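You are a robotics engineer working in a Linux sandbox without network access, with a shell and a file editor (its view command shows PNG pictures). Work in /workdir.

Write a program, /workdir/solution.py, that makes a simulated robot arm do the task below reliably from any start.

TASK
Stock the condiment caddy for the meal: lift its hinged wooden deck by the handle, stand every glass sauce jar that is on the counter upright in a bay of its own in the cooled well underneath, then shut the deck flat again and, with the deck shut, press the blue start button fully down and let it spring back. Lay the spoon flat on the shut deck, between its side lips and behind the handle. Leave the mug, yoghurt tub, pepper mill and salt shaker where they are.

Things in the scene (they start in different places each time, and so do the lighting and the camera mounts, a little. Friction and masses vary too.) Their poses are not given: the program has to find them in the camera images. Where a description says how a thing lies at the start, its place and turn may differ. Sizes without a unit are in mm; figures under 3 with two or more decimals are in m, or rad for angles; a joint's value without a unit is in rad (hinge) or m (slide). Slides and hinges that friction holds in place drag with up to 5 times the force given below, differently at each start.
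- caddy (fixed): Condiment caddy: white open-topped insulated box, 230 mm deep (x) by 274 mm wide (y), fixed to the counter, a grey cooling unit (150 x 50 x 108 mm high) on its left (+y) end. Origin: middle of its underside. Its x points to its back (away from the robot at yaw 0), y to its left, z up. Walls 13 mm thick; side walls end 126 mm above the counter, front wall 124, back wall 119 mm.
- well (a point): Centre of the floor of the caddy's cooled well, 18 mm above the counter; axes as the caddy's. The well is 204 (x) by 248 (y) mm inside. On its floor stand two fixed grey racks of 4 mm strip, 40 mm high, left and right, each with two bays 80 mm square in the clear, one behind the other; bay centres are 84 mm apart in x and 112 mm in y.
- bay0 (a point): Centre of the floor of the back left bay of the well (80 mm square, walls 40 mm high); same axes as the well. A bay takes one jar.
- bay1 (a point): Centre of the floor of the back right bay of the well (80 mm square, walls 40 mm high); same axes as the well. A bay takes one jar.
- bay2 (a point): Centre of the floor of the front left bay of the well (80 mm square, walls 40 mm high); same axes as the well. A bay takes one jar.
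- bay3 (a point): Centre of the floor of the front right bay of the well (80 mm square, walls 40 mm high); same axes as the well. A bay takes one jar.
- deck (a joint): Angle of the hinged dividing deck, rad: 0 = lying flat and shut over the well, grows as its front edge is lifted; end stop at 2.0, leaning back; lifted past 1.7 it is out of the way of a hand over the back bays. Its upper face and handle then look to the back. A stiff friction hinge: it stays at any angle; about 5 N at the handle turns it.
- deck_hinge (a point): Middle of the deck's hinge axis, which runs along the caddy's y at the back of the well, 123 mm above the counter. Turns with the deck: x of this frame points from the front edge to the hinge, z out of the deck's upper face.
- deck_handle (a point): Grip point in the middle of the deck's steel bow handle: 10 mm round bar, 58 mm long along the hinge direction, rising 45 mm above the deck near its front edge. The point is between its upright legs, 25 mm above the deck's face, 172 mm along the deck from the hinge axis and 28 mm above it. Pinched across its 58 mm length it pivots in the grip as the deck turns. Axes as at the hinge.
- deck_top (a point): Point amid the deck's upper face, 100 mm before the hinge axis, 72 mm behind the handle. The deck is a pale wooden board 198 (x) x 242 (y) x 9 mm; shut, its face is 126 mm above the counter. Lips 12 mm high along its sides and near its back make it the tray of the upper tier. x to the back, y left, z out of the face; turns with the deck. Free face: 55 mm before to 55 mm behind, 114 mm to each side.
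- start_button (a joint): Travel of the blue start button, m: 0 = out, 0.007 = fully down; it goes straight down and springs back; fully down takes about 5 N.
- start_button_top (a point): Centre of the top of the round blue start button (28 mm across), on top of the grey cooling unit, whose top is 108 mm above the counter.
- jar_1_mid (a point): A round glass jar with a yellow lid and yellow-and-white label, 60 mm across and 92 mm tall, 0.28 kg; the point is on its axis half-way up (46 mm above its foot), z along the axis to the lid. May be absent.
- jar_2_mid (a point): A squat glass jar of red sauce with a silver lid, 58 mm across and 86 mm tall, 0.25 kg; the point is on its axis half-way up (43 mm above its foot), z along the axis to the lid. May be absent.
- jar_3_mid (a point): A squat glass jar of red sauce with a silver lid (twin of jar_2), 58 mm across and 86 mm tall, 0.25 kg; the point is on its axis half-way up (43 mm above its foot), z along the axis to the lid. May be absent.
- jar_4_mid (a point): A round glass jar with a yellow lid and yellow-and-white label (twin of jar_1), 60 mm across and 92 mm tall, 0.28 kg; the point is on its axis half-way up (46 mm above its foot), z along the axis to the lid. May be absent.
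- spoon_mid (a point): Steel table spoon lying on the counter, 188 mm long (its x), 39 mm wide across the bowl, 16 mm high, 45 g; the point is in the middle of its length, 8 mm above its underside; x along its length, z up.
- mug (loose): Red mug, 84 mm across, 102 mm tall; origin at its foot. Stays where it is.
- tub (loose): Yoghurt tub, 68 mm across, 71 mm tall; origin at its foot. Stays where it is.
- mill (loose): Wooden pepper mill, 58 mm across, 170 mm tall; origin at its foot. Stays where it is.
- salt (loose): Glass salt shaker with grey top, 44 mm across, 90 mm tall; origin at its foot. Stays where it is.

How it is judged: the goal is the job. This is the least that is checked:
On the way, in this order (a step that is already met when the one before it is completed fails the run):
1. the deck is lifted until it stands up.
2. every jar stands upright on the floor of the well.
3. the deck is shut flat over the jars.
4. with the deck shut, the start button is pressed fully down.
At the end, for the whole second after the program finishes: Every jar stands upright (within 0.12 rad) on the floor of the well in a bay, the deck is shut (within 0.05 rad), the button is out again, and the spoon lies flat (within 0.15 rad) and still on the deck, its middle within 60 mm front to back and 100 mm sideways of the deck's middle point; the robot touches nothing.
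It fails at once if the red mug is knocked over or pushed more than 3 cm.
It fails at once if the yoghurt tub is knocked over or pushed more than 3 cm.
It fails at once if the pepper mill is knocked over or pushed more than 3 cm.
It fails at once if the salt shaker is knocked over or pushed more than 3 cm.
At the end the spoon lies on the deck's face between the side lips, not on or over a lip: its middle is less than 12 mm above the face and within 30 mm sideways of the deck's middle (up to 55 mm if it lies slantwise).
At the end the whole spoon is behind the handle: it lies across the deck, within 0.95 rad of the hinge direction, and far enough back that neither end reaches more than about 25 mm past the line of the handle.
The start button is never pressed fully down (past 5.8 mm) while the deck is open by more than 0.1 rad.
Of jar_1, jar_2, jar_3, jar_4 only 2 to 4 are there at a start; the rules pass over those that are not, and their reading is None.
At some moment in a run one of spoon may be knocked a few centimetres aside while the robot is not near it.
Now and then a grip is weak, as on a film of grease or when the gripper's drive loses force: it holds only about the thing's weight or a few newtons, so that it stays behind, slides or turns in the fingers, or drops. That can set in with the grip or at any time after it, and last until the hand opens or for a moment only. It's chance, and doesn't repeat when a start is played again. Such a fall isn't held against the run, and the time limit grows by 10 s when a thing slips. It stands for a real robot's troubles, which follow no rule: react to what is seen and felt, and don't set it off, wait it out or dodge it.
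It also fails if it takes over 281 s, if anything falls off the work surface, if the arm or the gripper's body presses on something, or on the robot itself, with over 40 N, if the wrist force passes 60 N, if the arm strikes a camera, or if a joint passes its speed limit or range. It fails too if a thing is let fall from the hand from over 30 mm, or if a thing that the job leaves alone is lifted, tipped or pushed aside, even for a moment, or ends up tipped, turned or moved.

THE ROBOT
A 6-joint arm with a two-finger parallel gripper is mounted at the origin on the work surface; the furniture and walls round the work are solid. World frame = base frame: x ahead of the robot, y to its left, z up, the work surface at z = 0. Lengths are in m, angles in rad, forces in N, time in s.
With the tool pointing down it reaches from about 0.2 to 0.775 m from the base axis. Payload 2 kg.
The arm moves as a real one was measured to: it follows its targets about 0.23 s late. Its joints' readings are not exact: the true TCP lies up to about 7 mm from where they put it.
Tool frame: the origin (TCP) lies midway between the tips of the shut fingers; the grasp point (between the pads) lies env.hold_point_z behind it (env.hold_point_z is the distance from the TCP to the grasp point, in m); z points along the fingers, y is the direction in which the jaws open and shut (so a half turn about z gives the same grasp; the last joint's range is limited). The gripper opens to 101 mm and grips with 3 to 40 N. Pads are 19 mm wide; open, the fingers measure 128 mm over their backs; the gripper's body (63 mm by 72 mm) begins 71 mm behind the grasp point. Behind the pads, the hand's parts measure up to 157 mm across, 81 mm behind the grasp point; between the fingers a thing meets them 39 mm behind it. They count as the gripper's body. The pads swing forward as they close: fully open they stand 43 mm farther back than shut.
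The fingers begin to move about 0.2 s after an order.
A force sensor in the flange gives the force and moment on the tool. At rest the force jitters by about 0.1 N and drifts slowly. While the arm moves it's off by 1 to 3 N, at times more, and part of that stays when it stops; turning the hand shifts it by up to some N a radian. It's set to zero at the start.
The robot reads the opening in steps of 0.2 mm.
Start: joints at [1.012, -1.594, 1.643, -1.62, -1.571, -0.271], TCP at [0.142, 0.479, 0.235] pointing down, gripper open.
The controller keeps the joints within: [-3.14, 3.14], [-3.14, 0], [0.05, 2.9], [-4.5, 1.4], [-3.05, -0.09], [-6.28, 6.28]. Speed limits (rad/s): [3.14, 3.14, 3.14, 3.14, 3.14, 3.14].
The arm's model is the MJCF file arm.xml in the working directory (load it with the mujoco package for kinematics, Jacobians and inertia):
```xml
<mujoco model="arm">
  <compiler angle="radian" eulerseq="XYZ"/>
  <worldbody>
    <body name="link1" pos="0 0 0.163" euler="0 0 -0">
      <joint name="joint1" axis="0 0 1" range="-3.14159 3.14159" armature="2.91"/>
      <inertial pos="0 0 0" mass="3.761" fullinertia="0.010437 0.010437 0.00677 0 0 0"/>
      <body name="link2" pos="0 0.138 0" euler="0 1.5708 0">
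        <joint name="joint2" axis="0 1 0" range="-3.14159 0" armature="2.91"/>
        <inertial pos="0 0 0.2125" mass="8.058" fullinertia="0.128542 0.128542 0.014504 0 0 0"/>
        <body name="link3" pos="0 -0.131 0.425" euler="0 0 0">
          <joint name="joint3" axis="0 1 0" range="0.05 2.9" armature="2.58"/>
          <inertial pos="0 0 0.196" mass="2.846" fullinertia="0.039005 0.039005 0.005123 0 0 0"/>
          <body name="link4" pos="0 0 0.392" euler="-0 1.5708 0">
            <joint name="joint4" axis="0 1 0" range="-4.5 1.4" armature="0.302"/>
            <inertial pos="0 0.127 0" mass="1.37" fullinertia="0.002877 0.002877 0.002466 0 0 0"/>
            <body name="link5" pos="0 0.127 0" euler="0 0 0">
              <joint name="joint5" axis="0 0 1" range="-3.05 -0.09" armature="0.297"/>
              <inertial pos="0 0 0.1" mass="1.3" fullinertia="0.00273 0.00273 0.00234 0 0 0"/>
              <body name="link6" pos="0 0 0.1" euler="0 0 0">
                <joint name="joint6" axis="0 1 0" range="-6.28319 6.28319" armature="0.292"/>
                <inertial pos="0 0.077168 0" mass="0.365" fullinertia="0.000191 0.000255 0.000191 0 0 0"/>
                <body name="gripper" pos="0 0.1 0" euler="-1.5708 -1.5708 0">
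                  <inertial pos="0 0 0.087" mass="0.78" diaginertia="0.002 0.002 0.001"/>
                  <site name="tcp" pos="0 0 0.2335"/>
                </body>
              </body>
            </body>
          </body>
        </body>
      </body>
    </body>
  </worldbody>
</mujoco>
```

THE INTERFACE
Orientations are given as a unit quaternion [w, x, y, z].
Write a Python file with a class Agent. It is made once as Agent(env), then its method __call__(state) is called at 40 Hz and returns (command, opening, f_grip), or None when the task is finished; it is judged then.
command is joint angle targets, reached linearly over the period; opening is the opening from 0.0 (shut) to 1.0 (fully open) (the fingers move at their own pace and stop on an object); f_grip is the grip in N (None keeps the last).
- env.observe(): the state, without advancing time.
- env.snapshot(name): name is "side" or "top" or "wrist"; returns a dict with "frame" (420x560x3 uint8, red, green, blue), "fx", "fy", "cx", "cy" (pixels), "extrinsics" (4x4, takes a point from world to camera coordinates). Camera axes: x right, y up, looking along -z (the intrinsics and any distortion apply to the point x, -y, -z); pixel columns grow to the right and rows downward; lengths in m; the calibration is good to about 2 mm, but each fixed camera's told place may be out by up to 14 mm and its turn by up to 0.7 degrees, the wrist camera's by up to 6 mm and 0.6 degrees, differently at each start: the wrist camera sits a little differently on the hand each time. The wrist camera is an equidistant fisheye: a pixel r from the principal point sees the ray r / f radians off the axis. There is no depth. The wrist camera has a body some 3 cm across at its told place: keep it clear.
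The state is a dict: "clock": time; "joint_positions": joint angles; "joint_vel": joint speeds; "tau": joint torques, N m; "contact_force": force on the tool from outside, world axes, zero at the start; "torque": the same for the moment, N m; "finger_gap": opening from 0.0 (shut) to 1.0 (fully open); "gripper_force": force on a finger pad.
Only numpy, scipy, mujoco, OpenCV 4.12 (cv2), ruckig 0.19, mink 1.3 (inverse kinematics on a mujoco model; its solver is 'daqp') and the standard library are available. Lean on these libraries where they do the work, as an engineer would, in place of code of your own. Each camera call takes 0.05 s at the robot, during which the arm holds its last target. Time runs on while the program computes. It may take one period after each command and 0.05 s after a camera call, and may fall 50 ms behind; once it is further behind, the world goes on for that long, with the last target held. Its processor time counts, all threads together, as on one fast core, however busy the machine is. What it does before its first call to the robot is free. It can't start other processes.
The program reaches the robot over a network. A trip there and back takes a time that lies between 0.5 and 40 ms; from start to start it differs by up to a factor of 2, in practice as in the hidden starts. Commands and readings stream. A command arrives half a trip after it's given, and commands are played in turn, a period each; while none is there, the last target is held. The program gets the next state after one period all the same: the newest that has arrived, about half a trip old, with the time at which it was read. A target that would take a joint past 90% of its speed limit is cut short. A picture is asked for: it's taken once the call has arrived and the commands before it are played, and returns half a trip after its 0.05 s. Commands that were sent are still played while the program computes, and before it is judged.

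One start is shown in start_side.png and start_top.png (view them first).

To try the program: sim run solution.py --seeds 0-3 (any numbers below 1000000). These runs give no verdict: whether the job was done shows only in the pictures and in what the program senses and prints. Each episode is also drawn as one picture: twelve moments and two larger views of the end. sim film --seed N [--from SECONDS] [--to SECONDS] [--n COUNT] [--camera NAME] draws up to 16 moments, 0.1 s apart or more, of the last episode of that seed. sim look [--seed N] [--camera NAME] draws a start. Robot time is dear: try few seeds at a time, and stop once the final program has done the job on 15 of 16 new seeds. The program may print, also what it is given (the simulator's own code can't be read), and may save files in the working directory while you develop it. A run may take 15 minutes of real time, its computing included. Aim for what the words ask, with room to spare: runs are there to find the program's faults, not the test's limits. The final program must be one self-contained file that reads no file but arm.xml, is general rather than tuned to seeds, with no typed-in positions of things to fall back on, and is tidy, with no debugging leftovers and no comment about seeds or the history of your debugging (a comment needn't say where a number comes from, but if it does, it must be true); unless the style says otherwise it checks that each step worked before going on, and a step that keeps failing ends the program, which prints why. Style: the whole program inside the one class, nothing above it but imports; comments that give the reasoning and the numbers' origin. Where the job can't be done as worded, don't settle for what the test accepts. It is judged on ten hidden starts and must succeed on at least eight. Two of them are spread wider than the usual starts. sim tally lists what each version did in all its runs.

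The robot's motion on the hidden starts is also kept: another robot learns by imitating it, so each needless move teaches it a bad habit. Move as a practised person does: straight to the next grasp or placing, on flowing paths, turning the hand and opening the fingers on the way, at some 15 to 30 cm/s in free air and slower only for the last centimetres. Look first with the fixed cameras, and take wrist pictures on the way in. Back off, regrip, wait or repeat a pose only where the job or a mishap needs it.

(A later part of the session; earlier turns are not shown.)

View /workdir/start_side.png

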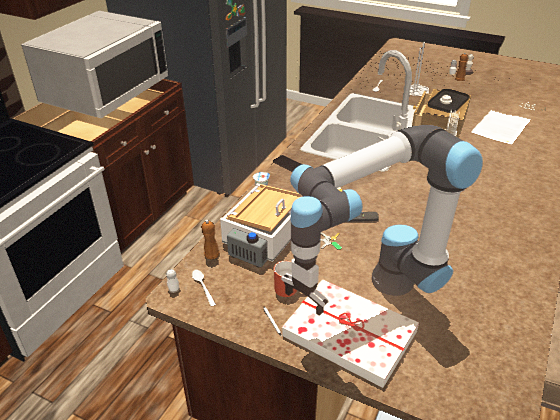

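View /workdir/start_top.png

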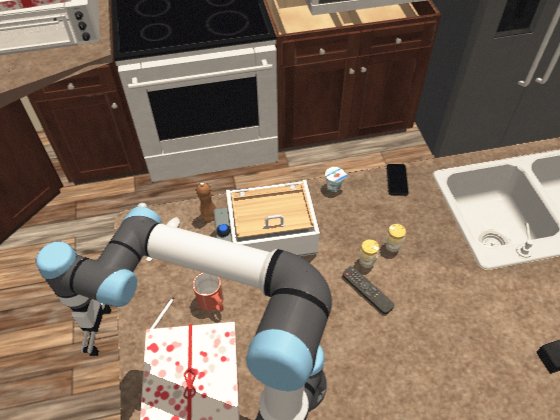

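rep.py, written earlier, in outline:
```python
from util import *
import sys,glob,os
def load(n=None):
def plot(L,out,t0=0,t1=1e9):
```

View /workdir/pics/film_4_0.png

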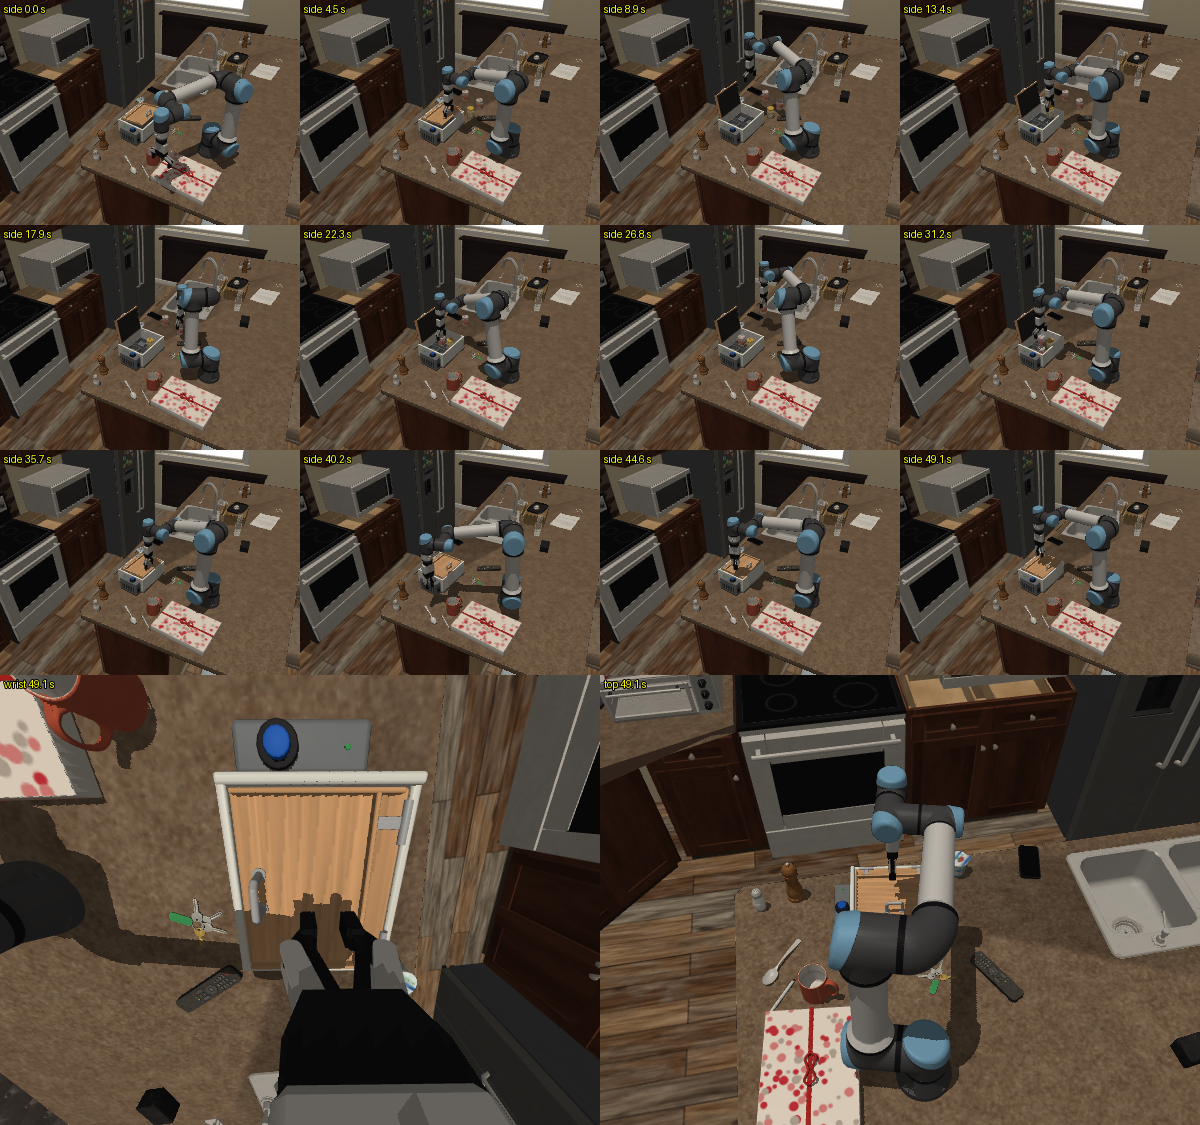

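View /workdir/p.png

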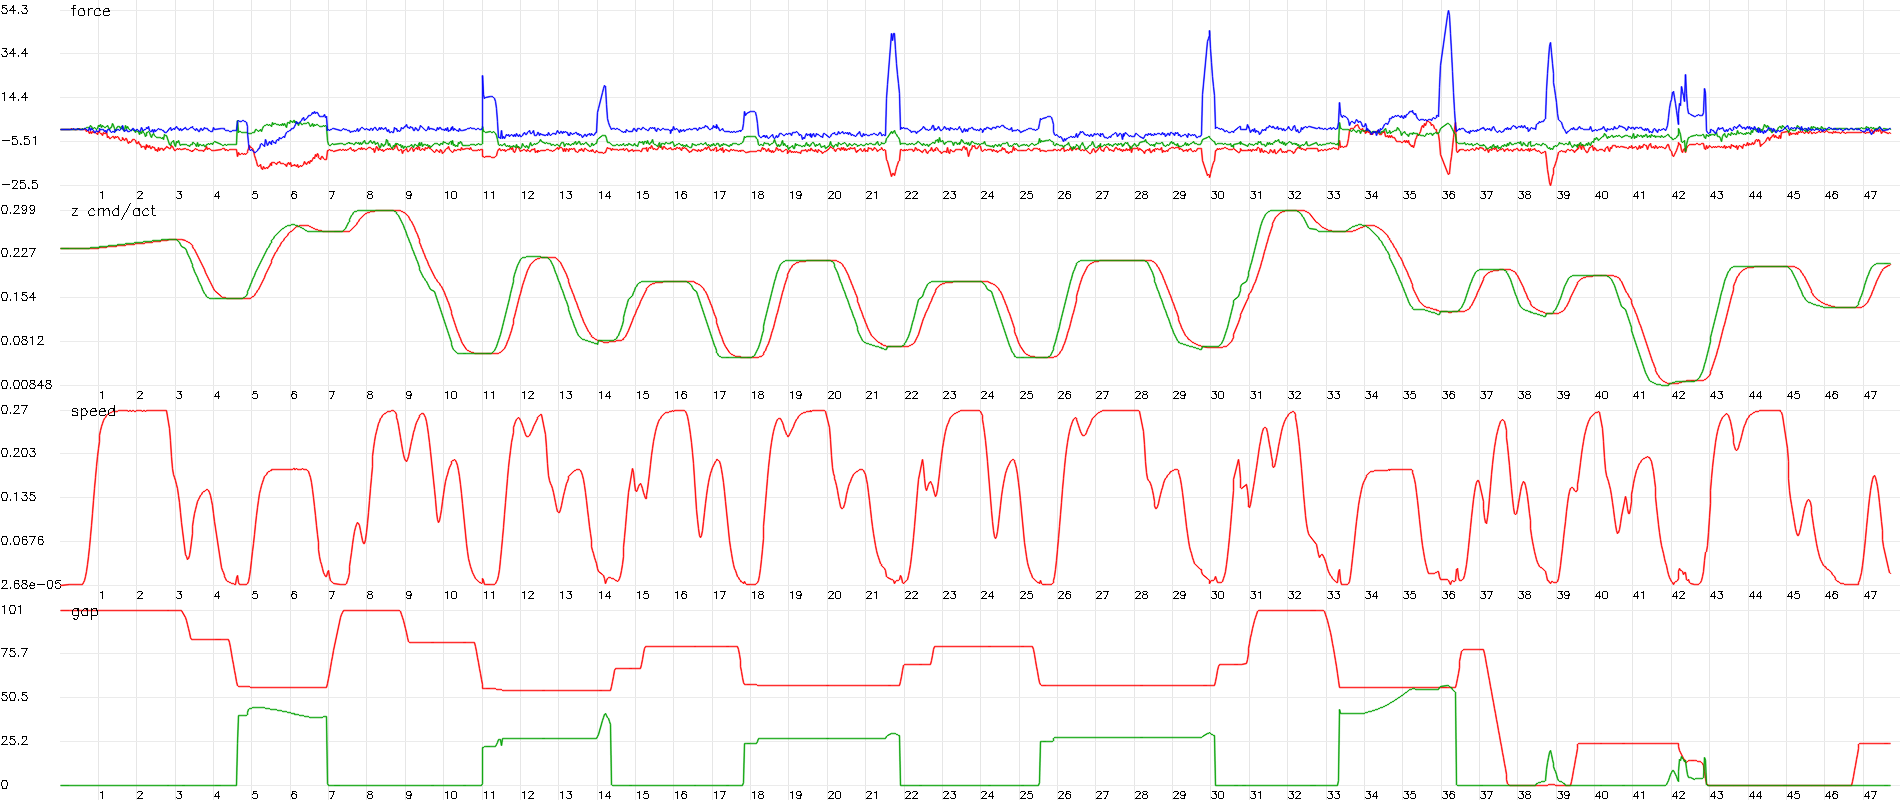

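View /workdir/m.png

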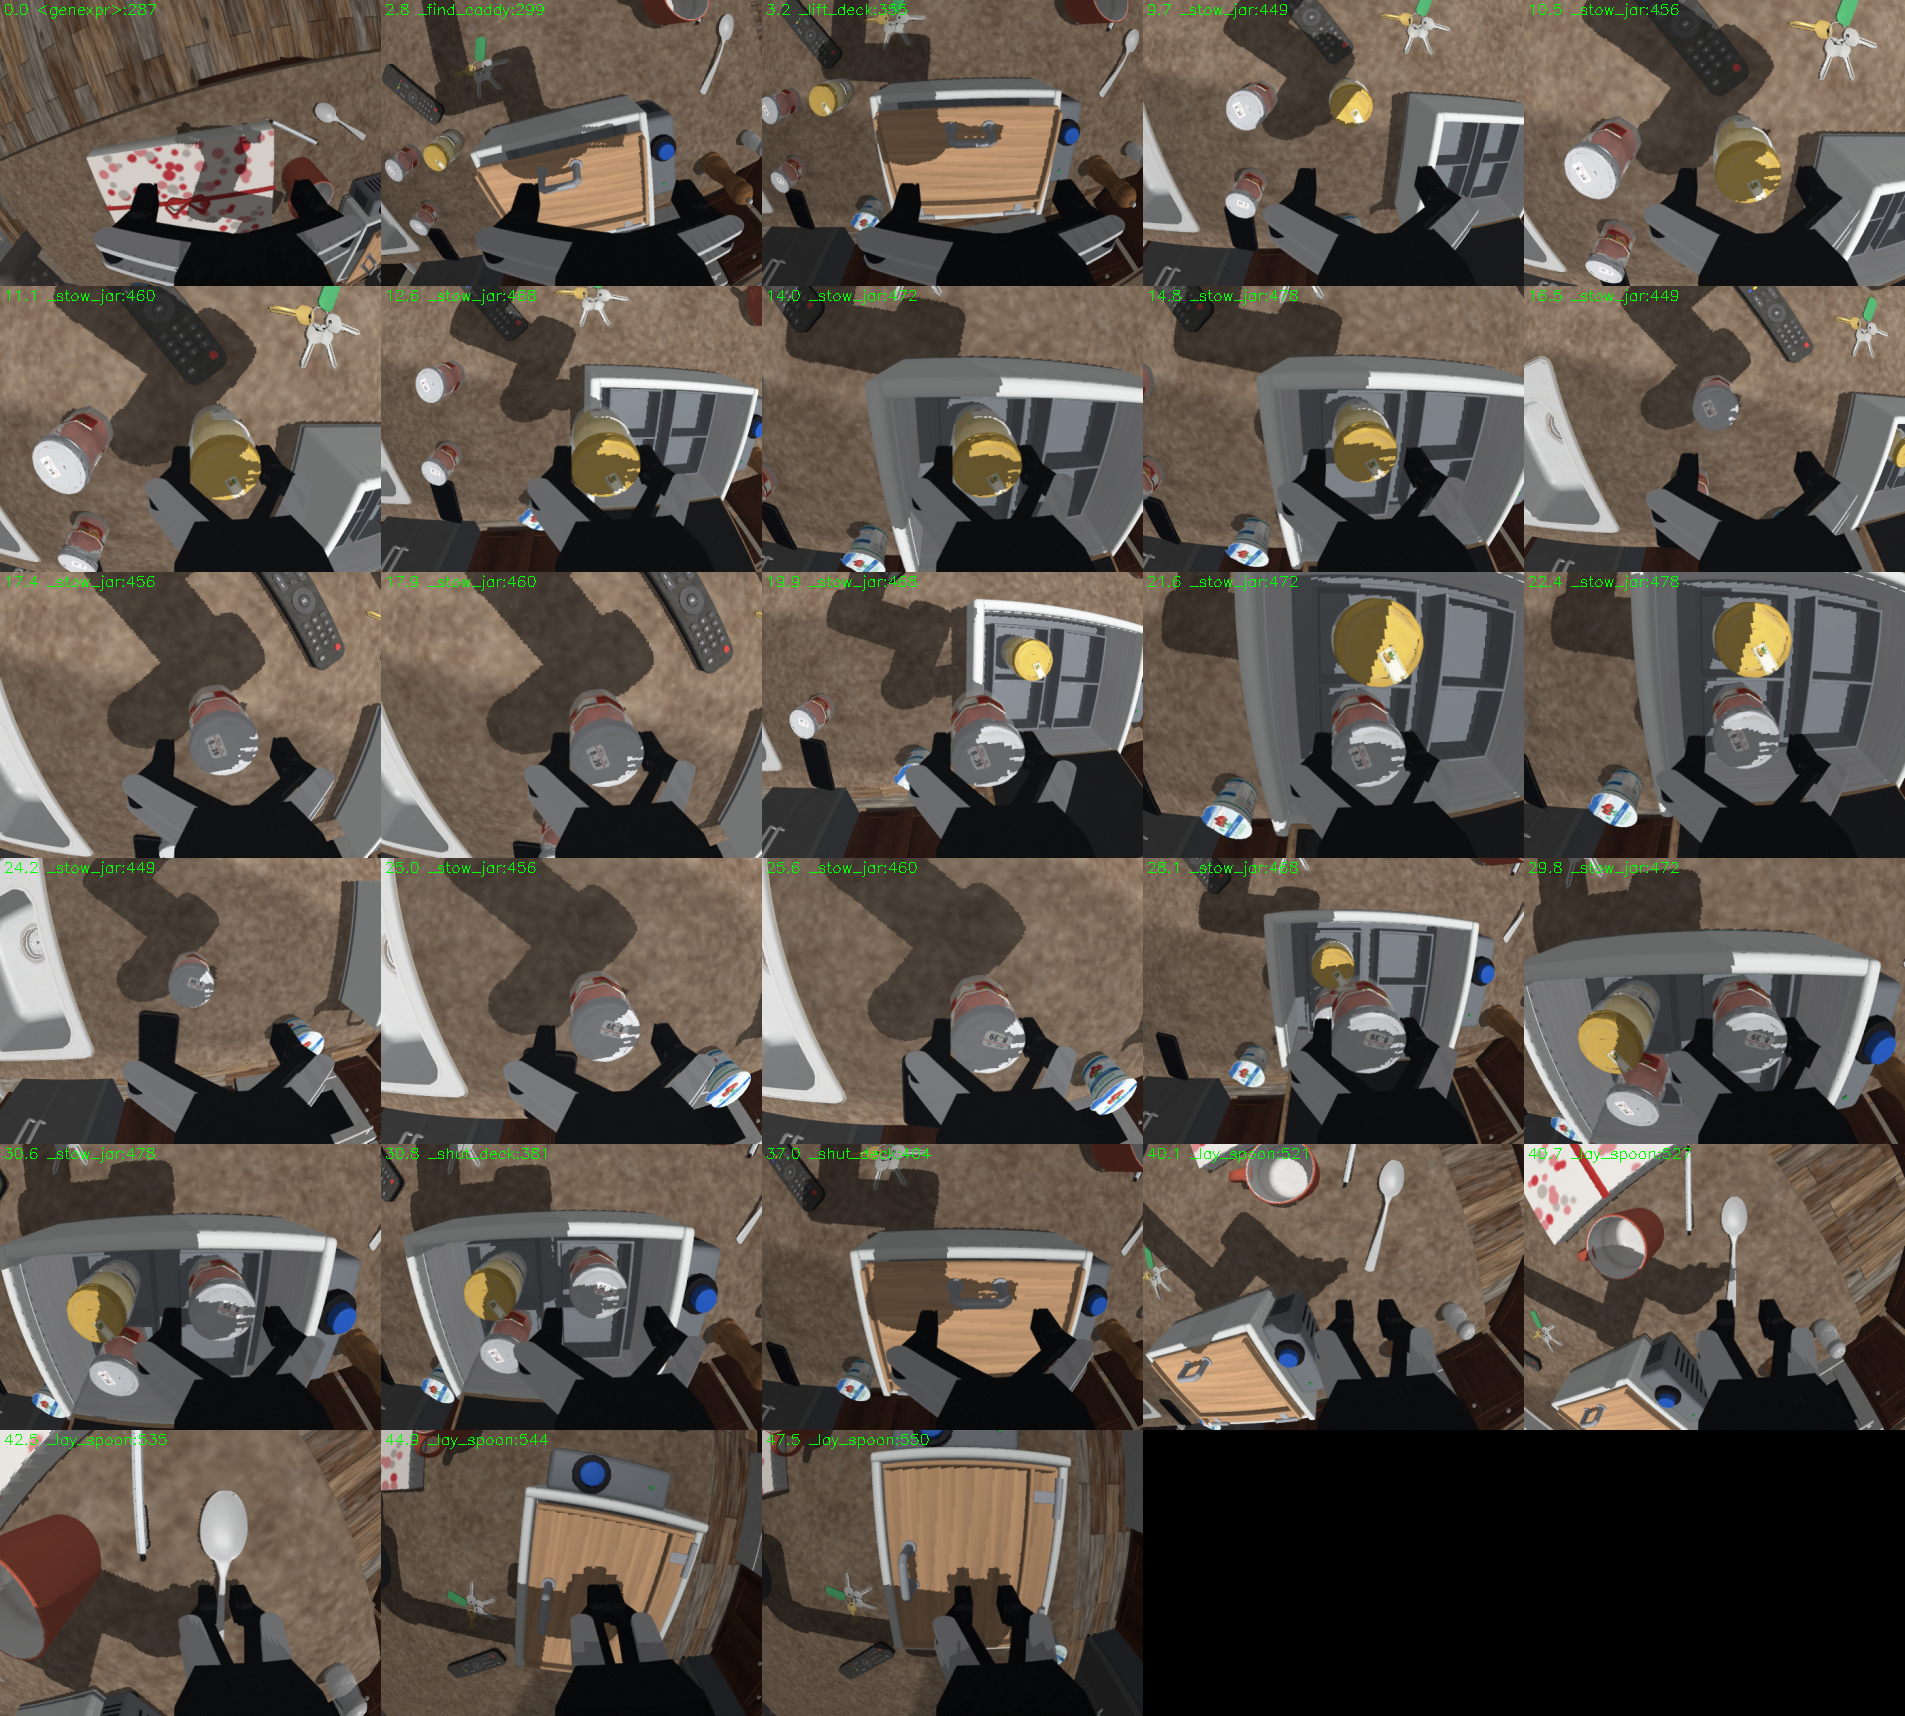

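```bash
cd /workdir; cat > seg.py <<'E'
from rep import *
S,L,E=load(None if sys.argv[1]=='-' else sys.argv[1]); a=list(map(float,sys.argv[2:]))
for t0,t1,k in zip(a[::3],a[1::3],a[2::3]):
    for l in [l for l in L if t0<=l['clock']<=t1][::int(k)]:
        x=fk(l['joint_positions'])[:3,3]; print(f"{l['clock']:.2f}",(x*1e3).round(1),((l['pose'][:3]-x)*1e3).round(1),l['contact_force'].round(1),l['torque'].round(2),f"{l['finger_gap']*101:.1f} {l['gripper_force']:.1f}")
    print()
E
python seg.py - 41.5 43 2  21.3 21.95 1 35.0 36.4 2 38.3 39 1 4.6 6.9 5; python -c "
from rep import *
S,L,E=load(); s=[s for s in S if abs(s['t']-42.5)<.1][0]; cv2.imwrite('m.png',cv2.resize(s['frame'][60:330,200:450,::-1],None,fx=3,fy=3,interpolation=2))
sheet([s for s in S if s['name']!='wrist'][2:],'m2.png',4,.85)"
```

View /workdir/m.png

View /workdir/m2.png

```text
41.50 [424.9 359.1  48.3] [ -0.6  -0.3 -35.5] [-8.2 -2.7 -1.4] [-0.1   0.27 -0.02] 23.9 0.0
41.55 [424.8 359.1  39.5] [ -0.5  -0.2 -28.1] [-8.7 -3.1  0.5] [-0.1   0.28 -0.03] 23.9 0.0
41.60 [424.7 359.   32. ] [ -0.4  -0.2 -21.6] [-7.6 -3.1 -0.5] [-0.1   0.26 -0.02] 23.9 0.0
41.65 [424.5 358.9  26. ] [ -0.2  -0.1 -16.5] [-8.7 -3.2 -1.4] [-0.1   0.28 -0.03] 23.9 0.0
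41.70 [424.4 358.9  21.3] [ -0.1  -0.  -12.7] [-7.7 -3.3 -0.2] [-0.1   0.28 -0.03] 23.9 0.0
41.75 [424.4 358.9  17.8] [-0.1 -0.  -9.3] [-7.9 -2.8  0. ] [-0.12  0.28 -0.01] 23.9 0.0
41.80 [424.3 358.9  15.1] [-0.  -0.  -6.6] [-8.3 -3.6  0.2] [-0.12  0.27 -0.01] 23.9 0.0
41.85 [424.4 358.9  13. ] [-0.1 -0.  -4.6] [-8.9 -3.3 -0.5] [-0.12  0.26 -0.02] 23.9 0.0
41.90 [424.3 358.9  11.5] [-0. -0. -3.] [-7.1 -2.4  1.7] [ 0.28 -0.01 -0.03] 24.1 1.2
41.95 [424.6 359.1  10.8] [-0.3 -0.3  0. ] [-9.  -3.6  9.5] [ 0.02  0.68 -0.02] 24.1 4.2
42.00 [424.7 359.2  10.4] [-0.4 -0.3  0.9] [-10.3  -4.   13.6] [-0.25  1.21 -0.03] 24.1 7.0
42.05 [424.8 359.2  10.3] [-0.5 -0.4  2.3] [-12.3  -4.8  17. ] [-0.56  1.81 -0.03] 24.2 8.5
42.10 [424.7 359.2  10.4] [-0.4 -0.4  3.6] [-10.6  -4.2  11.5] [-0.31  1.22 -0.02] 24.2 6.1
42.15 [424.6 359.1  10.7] [-0.4 -0.3  4. ] [-8.5 -2.9  5.1] [ 0.02  0.5  -0.04] 24.2 3.4
42.20 [424.7 359.2  11.2] [-0.4 -0.3  3.6] [-5.9  0.2  7.3] [ 0.92 -0.3  -0.03] 22.4 7.6
42.25 [425.  359.4  12.4] [-0.7 -0.5  2.4] [-6.9 -2.6 10.9] [ 0.21  0.21 -0.01] 18.8 14.0
42.30 [425.1 359.3  13.5] [-0.8 -0.4  1.3] [-10.6  -6.   17.1] [-0.77  1.28 -0.01] 16.5 15.5
42.35 [425.2 359.2  14.3] [-0.9 -0.4  0.5] [-8.8 -5.1 12.6] [-0.5   0.55  0.02] 14.6 13.7
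42.40 [425.5 359.1  15.2] [-1.3 -0.2 -0.4] [-8.8 -7.2 16.1] [-1.44  0.63  0.02] 12.9 9.8
42.45 [425.2 359.1  15.2] [-0.9 -0.2 -0.4] [-7.6 -3.9  7.1] [-0.28  0.16 -0.01] 14.0 4.3
42.50 [425.  359.1  15.1] [-0.7 -0.2 -0.3] [-7.1 -3.6  6.7] [-0.12 -0.01 -0.02] 14.1 4.0
42.63 [424.9 359.1  15.3] [-0.6 -0.3  0. ] [-6.9 -2.9  5.9] [ 0.08 -0.05 -0.02] 14.1 3.5
42.68 [424.9 359.1  15.3] [-0.6 -0.3  1.8] [-6.7 -3.   6.4] [ 0.06 -0.01 -0.02] 13.8 3.9
42.73 [424.9 359.1  15.4] [-0.6 -0.3  5.6] [-6.9 -2.8  6.4] [ 0.05 -0.   -0.02] 13.7 3.9
42.78 [424.8 359.1  15.6] [-0.5 -0.3 11.9] [-6.7 -2.7  6.3] [ 0.02  0.02 -0.03] 13.2 3.9
42.83 [424.8 359.1  16.2] [-0.5 -0.2 20.2] [-6.5 -2.4  7.4] [ 0.11  0.05 -0.03] 11.5 4.4
42.88 [425.  359.2  18.1] [-0.7 -0.3 29.5] [-9.1 -4.1 16.5] [-0.59  0.77 -0.01] 3.9 14.2
42.93 [424.6 359.   20.6] [-0.3 -0.1 39.8] [-8.7 -3.  -1.4] [-0.14  0.3  -0.02] 0.2 0.0
42.98 [424.2 358.8  24.6] [ 0.1  0.1 49.2] [-7.6 -2.3 -1.3] [-0.11  0.28 -0.02] 0.0 0.0

21.30 [572.5 -82.1  80.6] [ 0.1 -0.  -8.3] [-10.2  -5.7  -3. ] [-0.24  0.34 -0.06] 57.6 27.1
21.32 [572.5 -82.1  79.5] [ 0.1 -0.  -7.7] [-9.5 -6.8 -2.4] [-0.25  0.33 -0.05] 57.6 27.1
21.35 [572.5 -82.1  78.5] [ 0.1 -0.  -7.2] [-9.3 -7.2 -1.7] [-0.27  0.32 -0.05] 57.6 27.1
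21.38 [572.6 -82.1  77.6] [ 0.1 -0.1 -6.8] [-9.3 -6.8 -1.7] [-0.26  0.3  -0.05] 57.6 27.1
21.40 [572.6 -82.1  76.8] [ 0.1 -0.  -6.5] [-8.8 -6.4 -2.2] [-0.27  0.29 -0.05] 57.6 27.1
21.43 [572.6 -82.1  76. ] [ 0.1 -0.  -6.3] [-8.6 -6.  -2.7] [-0.23  0.3  -0.05] 57.6 27.1
21.45 [572.5 -82.1  75.3] [ 0.1 -0.1 -6. ] [-9.5 -6.4 -2.8] [-0.23  0.33 -0.06] 57.6 27.1
21.48 [572.5 -82.1  74.6] [ 0.1 -0.1 -5.8] [-9.6 -6.7 -2.4] [-0.25  0.32 -0.05] 57.6 27.1
21.50 [572.5 -82.1  74. ] [ 0.2 -0.1 -5.7] [-9.2 -6.5 -2.9] [-0.25  0.31 -0.05] 57.6 27.1
21.52 [572.5 -82.1  73.4] [ 0.1 -0.1 -5.6] [-9.6 -6.1 -2.7] [-0.24  0.31 -0.05] 57.6 27.1
21.55 [572.6 -82.1  72.9] [ 0.1 -0.1 -5.6] [-13.7  -4.2  14.1] [ 0.42  1.56 -0.05] 57.6 28.0
21.57 [572.9 -82.1  72.8] [-0.2 -0.   0. ] [-15.   -3.7  20.2] [ 0.68  2.13 -0.04] 57.6 28.3
21.68 [573.8 -82.3  72.6] [-1.2  0.2  0.2] [-21.6  -1.3  43.6] [ 1.63  4.07 -0.02] 57.6 29.7
21.70 [574.  -82.4  72.5] [-1.4  0.3  0.3] [-20.3  -1.8  40.5] [ 1.48  3.61 -0.03] 57.6 29.6
21.73 [574.1 -82.4  72.3] [-1.4  0.3  0.5] [-20.4  -1.   43.6] [ 1.73  3.75 -0.03] 57.6 30.0
21.75 [574.1 -82.4  72.2] [-1.5  0.3  0.6] [-21.   -0.7  43.8] [ 1.55  3.9  -0.03] 57.6 29.9
21.77 [574.1 -82.4  72.3] [-1.4  0.3  0.5] [-19.1  -1.9  36.4] [ 1.3   3.38 -0.03] 57.6 29.5
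21.80 [574.  -82.3  72.4] [-1.3  0.2  0.4] [-17.5  -2.5  30.2] [ 1.07  2.9  -0.03] 57.6 29.2
21.82 [573.8 -82.3  72.5] [-1.1  0.2  0.3] [-15.9  -3.3  24.7] [ 0.85  2.5  -0.04] 57.6 28.8
21.85 [573.6 -82.3  72.6] [-1.   0.2  0.3] [-14.7  -3.9  20.6] [ 0.66  2.14 -0.03] 57.6 28.6
21.88 [573.5 -82.2  72.6] [-0.8  0.1  0.2] [-14.3  -4.9  16.3] [ 0.49  1.84 -0.05] 57.6 28.4
21.90 [573.2 -82.2  72.4] [-0.6  0.1  0.4] [-9.4 -7.  -0.2] [-0.28  0.36 -0.05] 59.6 0.0
21.93 [572.9 -82.1  72.1] [-0.3  0.   0.9] [-9.3 -6.5  0.7] [-0.25  0.36 -0.05] 62.7 0.0
21.95 [572.8 -82.1  72. ] [-0.1  0.   1.3] [-9.5 -6.7  0.2] [-0.24  0.35 -0.05] 65.9 0.0

35.02 [505.1 -14.3 209.5] [-26.9   3.4 -41.1] [-5.7 -1.7  4.7] [ 1.35 -1.01  0.  ] 56.2 52.2
35.07 [499.8 -13.5 202.4] [-24.9   3.1 -42.3] [-6.1 -2.2  5.5] [ 1.32 -0.95  0.02] 56.4 53.2
35.12 [494.8 -12.8 195. ] [-22.7   2.8 -43.2] [-6.3 -2.7  6.8] [ 1.3  -0.87  0.03] 56.4 54.1
35.17 [490.2 -12.1 187.4] [-20.2   2.4 -43. ] [-7.2 -1.8  8. ] [ 1.28 -0.74  0.02] 56.4 54.9
35.22 [486.  -11.5 179.6] [-17.4   2.  -40.8] [-7.7 -1.9  7.9] [ 1.29 -0.67  0.02] 56.4 55.4
35.27 [482.2 -11.  171.6] [-14.3   1.5 -36.2] [-7.9 -2.5  7.4] [ 1.28 -0.69  0.01] 56.4 55.5
35.32 [478.9 -10.5 163.8] [-11.3   1.  -29.8] [-6.8 -1.9  6.9] [ 1.22 -0.98 -0.03] 56.4 55.4
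35.37 [476.2 -10.1 156.6] [ -8.7   0.6 -22.9] [-3.7 -2.1  5.8] [ 1.11 -1.61 -0.03] 56.4 55.3
35.42 [474.1  -9.8 150.4] [ -6.6   0.3 -16.7] [-2.8 -3.   4.2] [ 1.   -2.33 -0.14] 56.4 55.2
35.47 [472.5  -9.6 145.6] [ -5.    0.1 -11.9] [-0.9 -3.1  4.6] [ 1.   -2.97  0.05] 56.4 55.1
35.52 [471.5  -9.4 142.1] [-3.9 -0.  -8.4] [ 1.6 -2.7  4.2] [ 1.01 -3.3  -0.01] 56.4 55.1
35.57 [470.7  -9.3 139.6] [-3.2 -0.1 -6.4] [ 2.4 -3.2  3.9] [ 0.97 -3.62  0.12] 56.4 55.0
35.62 [470.3  -9.2 138. ] [-2.7 -0.2 -5.7] [ 3.1 -2.1  4. ] [ 1.   -3.94 -0.18] 56.4 55.1
35.67 [470.   -9.2 136.9] [-2.5 -0.2 -5.6] [ 3.6 -2.3  4.6] [ 1.   -3.98  0.09] 56.4 55.1
35.72 [469.8  -9.2 136. ] [-2.3 -0.3 -5.8] [ 2.9 -1.9  4.6] [ 1.01 -3.97 -0.22] 56.4 55.0
35.77 [469.6  -9.2 135.2] [-2.1 -0.3 -5.9] [ 2.  -2.7  4.8] [ 1.02 -3.61  0.12] 56.4 55.0
35.82 [469.4  -9.1 134.3] [-1.9 -0.3 -6. ] [ 0.5 -2.2  4.7] [ 1.08 -3.28 -0.27] 56.4 55.1
35.87 [469.2  -9.1 133.3] [-1.7 -0.3 -6.1] [-0.3 -1.7  5.4] [ 1.12 -2.93 -0.04] 56.4 55.1
35.92 [469.1  -9.1 132.4] [-1.5 -0.4 -6.1] [-1.7 -2.1  6.1] [ 1.17 -2.46 -0.22] 56.4 55.1
35.97 [468.9  -9.1 131.4] [-1.3 -0.4 -6.1] [-5.4 -0.9 18.9] [ 1.5  -1.12 -0.04] 56.4 56.1
36.17 [469.3  -9.2 130. ] [-1.8 -0.3  1.2] [-19.8   2.7  52. ] [ 2.27  3.67 -0.2 ] 56.4 57.4
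36.22 [469.4  -9.2 129.7] [-1.9 -0.3  1.5] [-20.    2.3  51.9] [ 2.31  3.71 -0.14] 56.4 56.6
36.27 [469.4  -9.2 129.7] [-1.9 -0.3  1.5] [-12.4   0.7  35.5] [2.13 1.23 0.03] 56.4 56.0
36.32 [469.3  -9.1 130. ] [-1.8 -0.3  1.2] [-3.7 -0.9 16.5] [ 1.56 -1.48  0.05] 56.4 54.4
36.37 [469.3  -9.1 130.2] [-1.7 -0.4  1. ] [ 2.9 -2.6  1.9] [ 1.02 -3.68  0.08] 56.4 53.2

38.32 [519.1 146.5 145.8] [ -0.1   0.4 -15.7] [-8.8 -5.7  0.4] [-0.22  0.3  -0.05] -0.0 0.0
38.34 [519.1 146.6 143.5] [ -0.1   0.3 -13.9] [-9.2 -7.2  0.4] [-0.24  0.31 -0.05] -0.0 0.0
38.37 [519.  146.7 141.4] [ -0.    0.2 -12.3] [-9.5 -7.8  0.6] [-0.26  0.33 -0.05] -0.0 0.0
38.39 [519.  146.7 139.6] [ -0.    0.2 -11. ] [-9.5 -7.3  0.3] [-0.25  0.33 -0.05] -0.0 0.0
38.42 [519.  146.8 138.1] [ -0.    0.2 -10. ] [-9.5 -7.4  0.2] [-0.25  0.32 -0.06] -0.0 0.0
38.44 [519.  146.8 136.7] [-0.   0.1 -9.1] [-8.8 -7.6  0.2] [-0.27  0.31 -0.05] -0.0 0.0
38.47 [519.  146.8 135.5] [-0.   0.1 -8.4] [-9.5 -7.   0. ] [-0.25  0.32 -0.06] -0.0 0.0
38.49 [519.  146.8 134.4] [-0.   0.1 -7.8] [-9.5 -6.6  1.9] [-0.29  0.42 -0.05] 0.0 0.8
38.52 [519.  146.8 133.5] [-0.   0.1 -7.4] [-10.2  -7.    2.5] [-0.33  0.55 -0.05] 0.0 1.0
38.54 [519.1 146.8 132.6] [-0.1  0.1 -7.1] [-9.8 -7.2  2.6] [-0.36  0.59 -0.05] 0.0 1.2
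38.57 [519.1 146.8 131.9] [-0.1  0.1 -6.8] [-10.4  -6.9   3.4] [-0.38  0.64 -0.05] 0.0 1.4
38.59 [519.1 146.8 131.2] [-0.1  0.1 -6.6] [-10.5  -7.7   3.1] [-0.4   0.63 -0.05] 0.0 1.6
38.62 [519.1 146.8 130.5] [-0.1  0.1 -6.4] [-11.   -7.5   3.4] [-0.42  0.63 -0.05] 0.0 1.8
38.64 [519.1 146.8 129.9] [-0.1  0.1 -6.3] [-10.6  -6.6   3.4] [-0.39  0.65 -0.06] 0.0 1.9
38.67 [519.1 146.8 129.2] [-0.1  0.1 -6.2] [-10.8  -6.7   3.6] [-0.4   0.69 -0.05] 0.0 2.1
38.69 [519.1 146.8 128.7] [-0.2  0.1 -6.1] [-10.3  -7.2   4.2] [-0.42  0.71 -0.06] 0.0 2.2
38.72 [519.1 146.8 128.1] [-0.2  0.1 -6. ] [-10.3  -7.2   5. ] [-0.44  0.73 -0.04] 0.0 2.4
38.74 [519.2 146.8 127.6] [-0.2  0.1  0. ] [-14.   -7.4  17.8] [-0.53  1.99 -0.04] 0.0 9.1
38.77 [519.3 146.8 127.4] [-0.3  0.1  0.2] [-18.5  -8.3  25.5] [-0.68  3.56 -0.03] 0.0 12.7
38.79 [519.3 146.8 127.3] [-0.3  0.1  0.3] [-21.3  -8.9  31.8] [-0.77  4.53 -0.04] 0.2 15.8
38.82 [519.4 146.8 127.1] [-0.4  0.1  0.5] [-24.3  -8.6  37.8] [-0.86  5.48 -0.03] 0.2 18.9
38.84 [519.4 146.9 127.1] [-0.4  0.   0.6] [-25.5  -9.1  39.7] [-0.92  5.8  -0.03] 0.2 20.0
38.87 [519.4 146.9 127.2] [-0.4  0.   0.6] [-23.9  -8.9  35. ] [-0.92  5.29 -0.03] 0.2 17.4
38.89 [519.3 146.9 127.3] [-0.3  0.   0.8] [-21.7  -9.1  29.7] [-0.88  4.62 -0.03] 0.2 14.8
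38.92 [519.3 146.9 127.4] [-0.3  0.   1.4] [-20.   -8.5  25.4] [-0.83  4.08 -0.04] 0.2 12.6
38.94 [519.3 146.9 127.5] [-0.3  0.   2.4] [-18.   -8.   21.2] [-0.78  3.52 -0.03] 0.2 10.8
38.97 [519.3 146.9 127.6] [-0.3  0.   4. ] [-16.9  -7.8  18.3] [-0.72  3.04 -0.04] 0.2 9.2
38.99 [519.2 146.9 127.7] [-0.2  0.1  6.2] [-15.8  -7.6  15.4] [-0.67  2.57 -0.04] 0.0 7.7

4.60 [470.8 -10.  152.1] [-0.   0.  -0.1] [-9.2 -7.  -0.5] [-0.26  0.31 -0.05] 59.9 0.0
4.72 [470.8  -9.3 152.2] [ 0.  -0.7  0. ] [-11.1  -1.3   3.6] [ 1.58  0.83 -0.  ] 56.7 40.1
4.85 [470.8  -9.3 152.2] [ 1.9 -1.   5.8] [-11.1  -1.7   2.9] [1.54 0.76 0.  ] 56.7 40.3
4.97 [470.9  -9.2 153. ] [ 8.8 -2.1 22.2] [-8.4 -2.1 -9.6] [ 1.29 -0.13  0.08] 56.5 44.3
5.10 [473.   -9.5 159.9] [17.6 -3.4 34.9] [-13.4  -0.1 -10.7] [ 1.48  1.57 -0.18] 56.5 44.6
5.22 [479.3 -10.5 174. ] [24.3 -4.5 38.7] [-16.3  -0.1  -6.9] [ 1.89  3.1  -0.03] 56.5 44.6
5.35 [489.3 -11.9 191.4] [29.6 -5.4 37.6] [-17.8   1.4  -4.8] [ 2.13  3.24 -0.  ] 56.5 44.4
5.47 [502.  -13.8 208.8] [34.1 -6.  34.2] [-15.7   1.6  -6.6] [ 2.27  2.57 -0.07] 56.5 43.6
5.60 [517. -16. 225.] [38.  -6.7 29.7] [-15.3   2.6  -5.9] [ 2.44  2.32 -0.01] 56.5 43.6
5.72 [533.8 -18.5 239.4] [41.5 -7.2 24.4] [-14.6   1.6  -3.7] [ 2.53  2.43 -0.05] 56.5 43.0
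5.85 [552.4 -21.2 251.6] [44.2 -7.7 18.7] [-15.9   2.5  -3.6] [ 2.68  2.55 -0.09] 56.5 42.4
5.97 [572.3 -24.1 261.3] [46.1 -8.  12.7] [-16.    2.6  -0.4] [ 2.75  2.64 -0.11] 56.5 41.8
6.10 [593.3 -27.2 268.3] [47.2 -8.2  6.4] [-16.3   3.9   1.2] [ 2.79  2.65 -0.1 ] 56.5 41.1
6.22 [615.  -30.4 272.6] [47.6 -8.3  0. ] [-17.3   1.5   2.5] [ 2.77  2.55 -0.08] 56.5 40.4
6.35 [637.1 -33.7 274.1] [46.6 -8.1 -6.2] [-16.    2.4   5.3] [ 2.74  2.38 -0.11] 56.5 39.8
6.47 [659.1 -36.9 272.8] [37.4 -6.8 -9.1] [-14.9   2.9   6.2] [ 2.69  2.01 -0.09] 56.4 39.3
6.60 [678.6 -39.8 269.2] [19.9 -4.1 -6.2] [-13.1   1.4   7.3] [ 2.6   1.59 -0.1 ] 56.4 39.0
6.72 [690.5 -41.5 265.8] [ 8.  -2.4 -2.8] [-11.8   1.6   6.8] [ 2.46  1.46 -0.1 ] 56.4 38.9
6.85 [695.5 -42.2 264.3] [ 3.  -1.7 -1.3] [-12.6   1.4   5.7] [ 2.35  1.6  -0.1 ] 56.4 39.2
```

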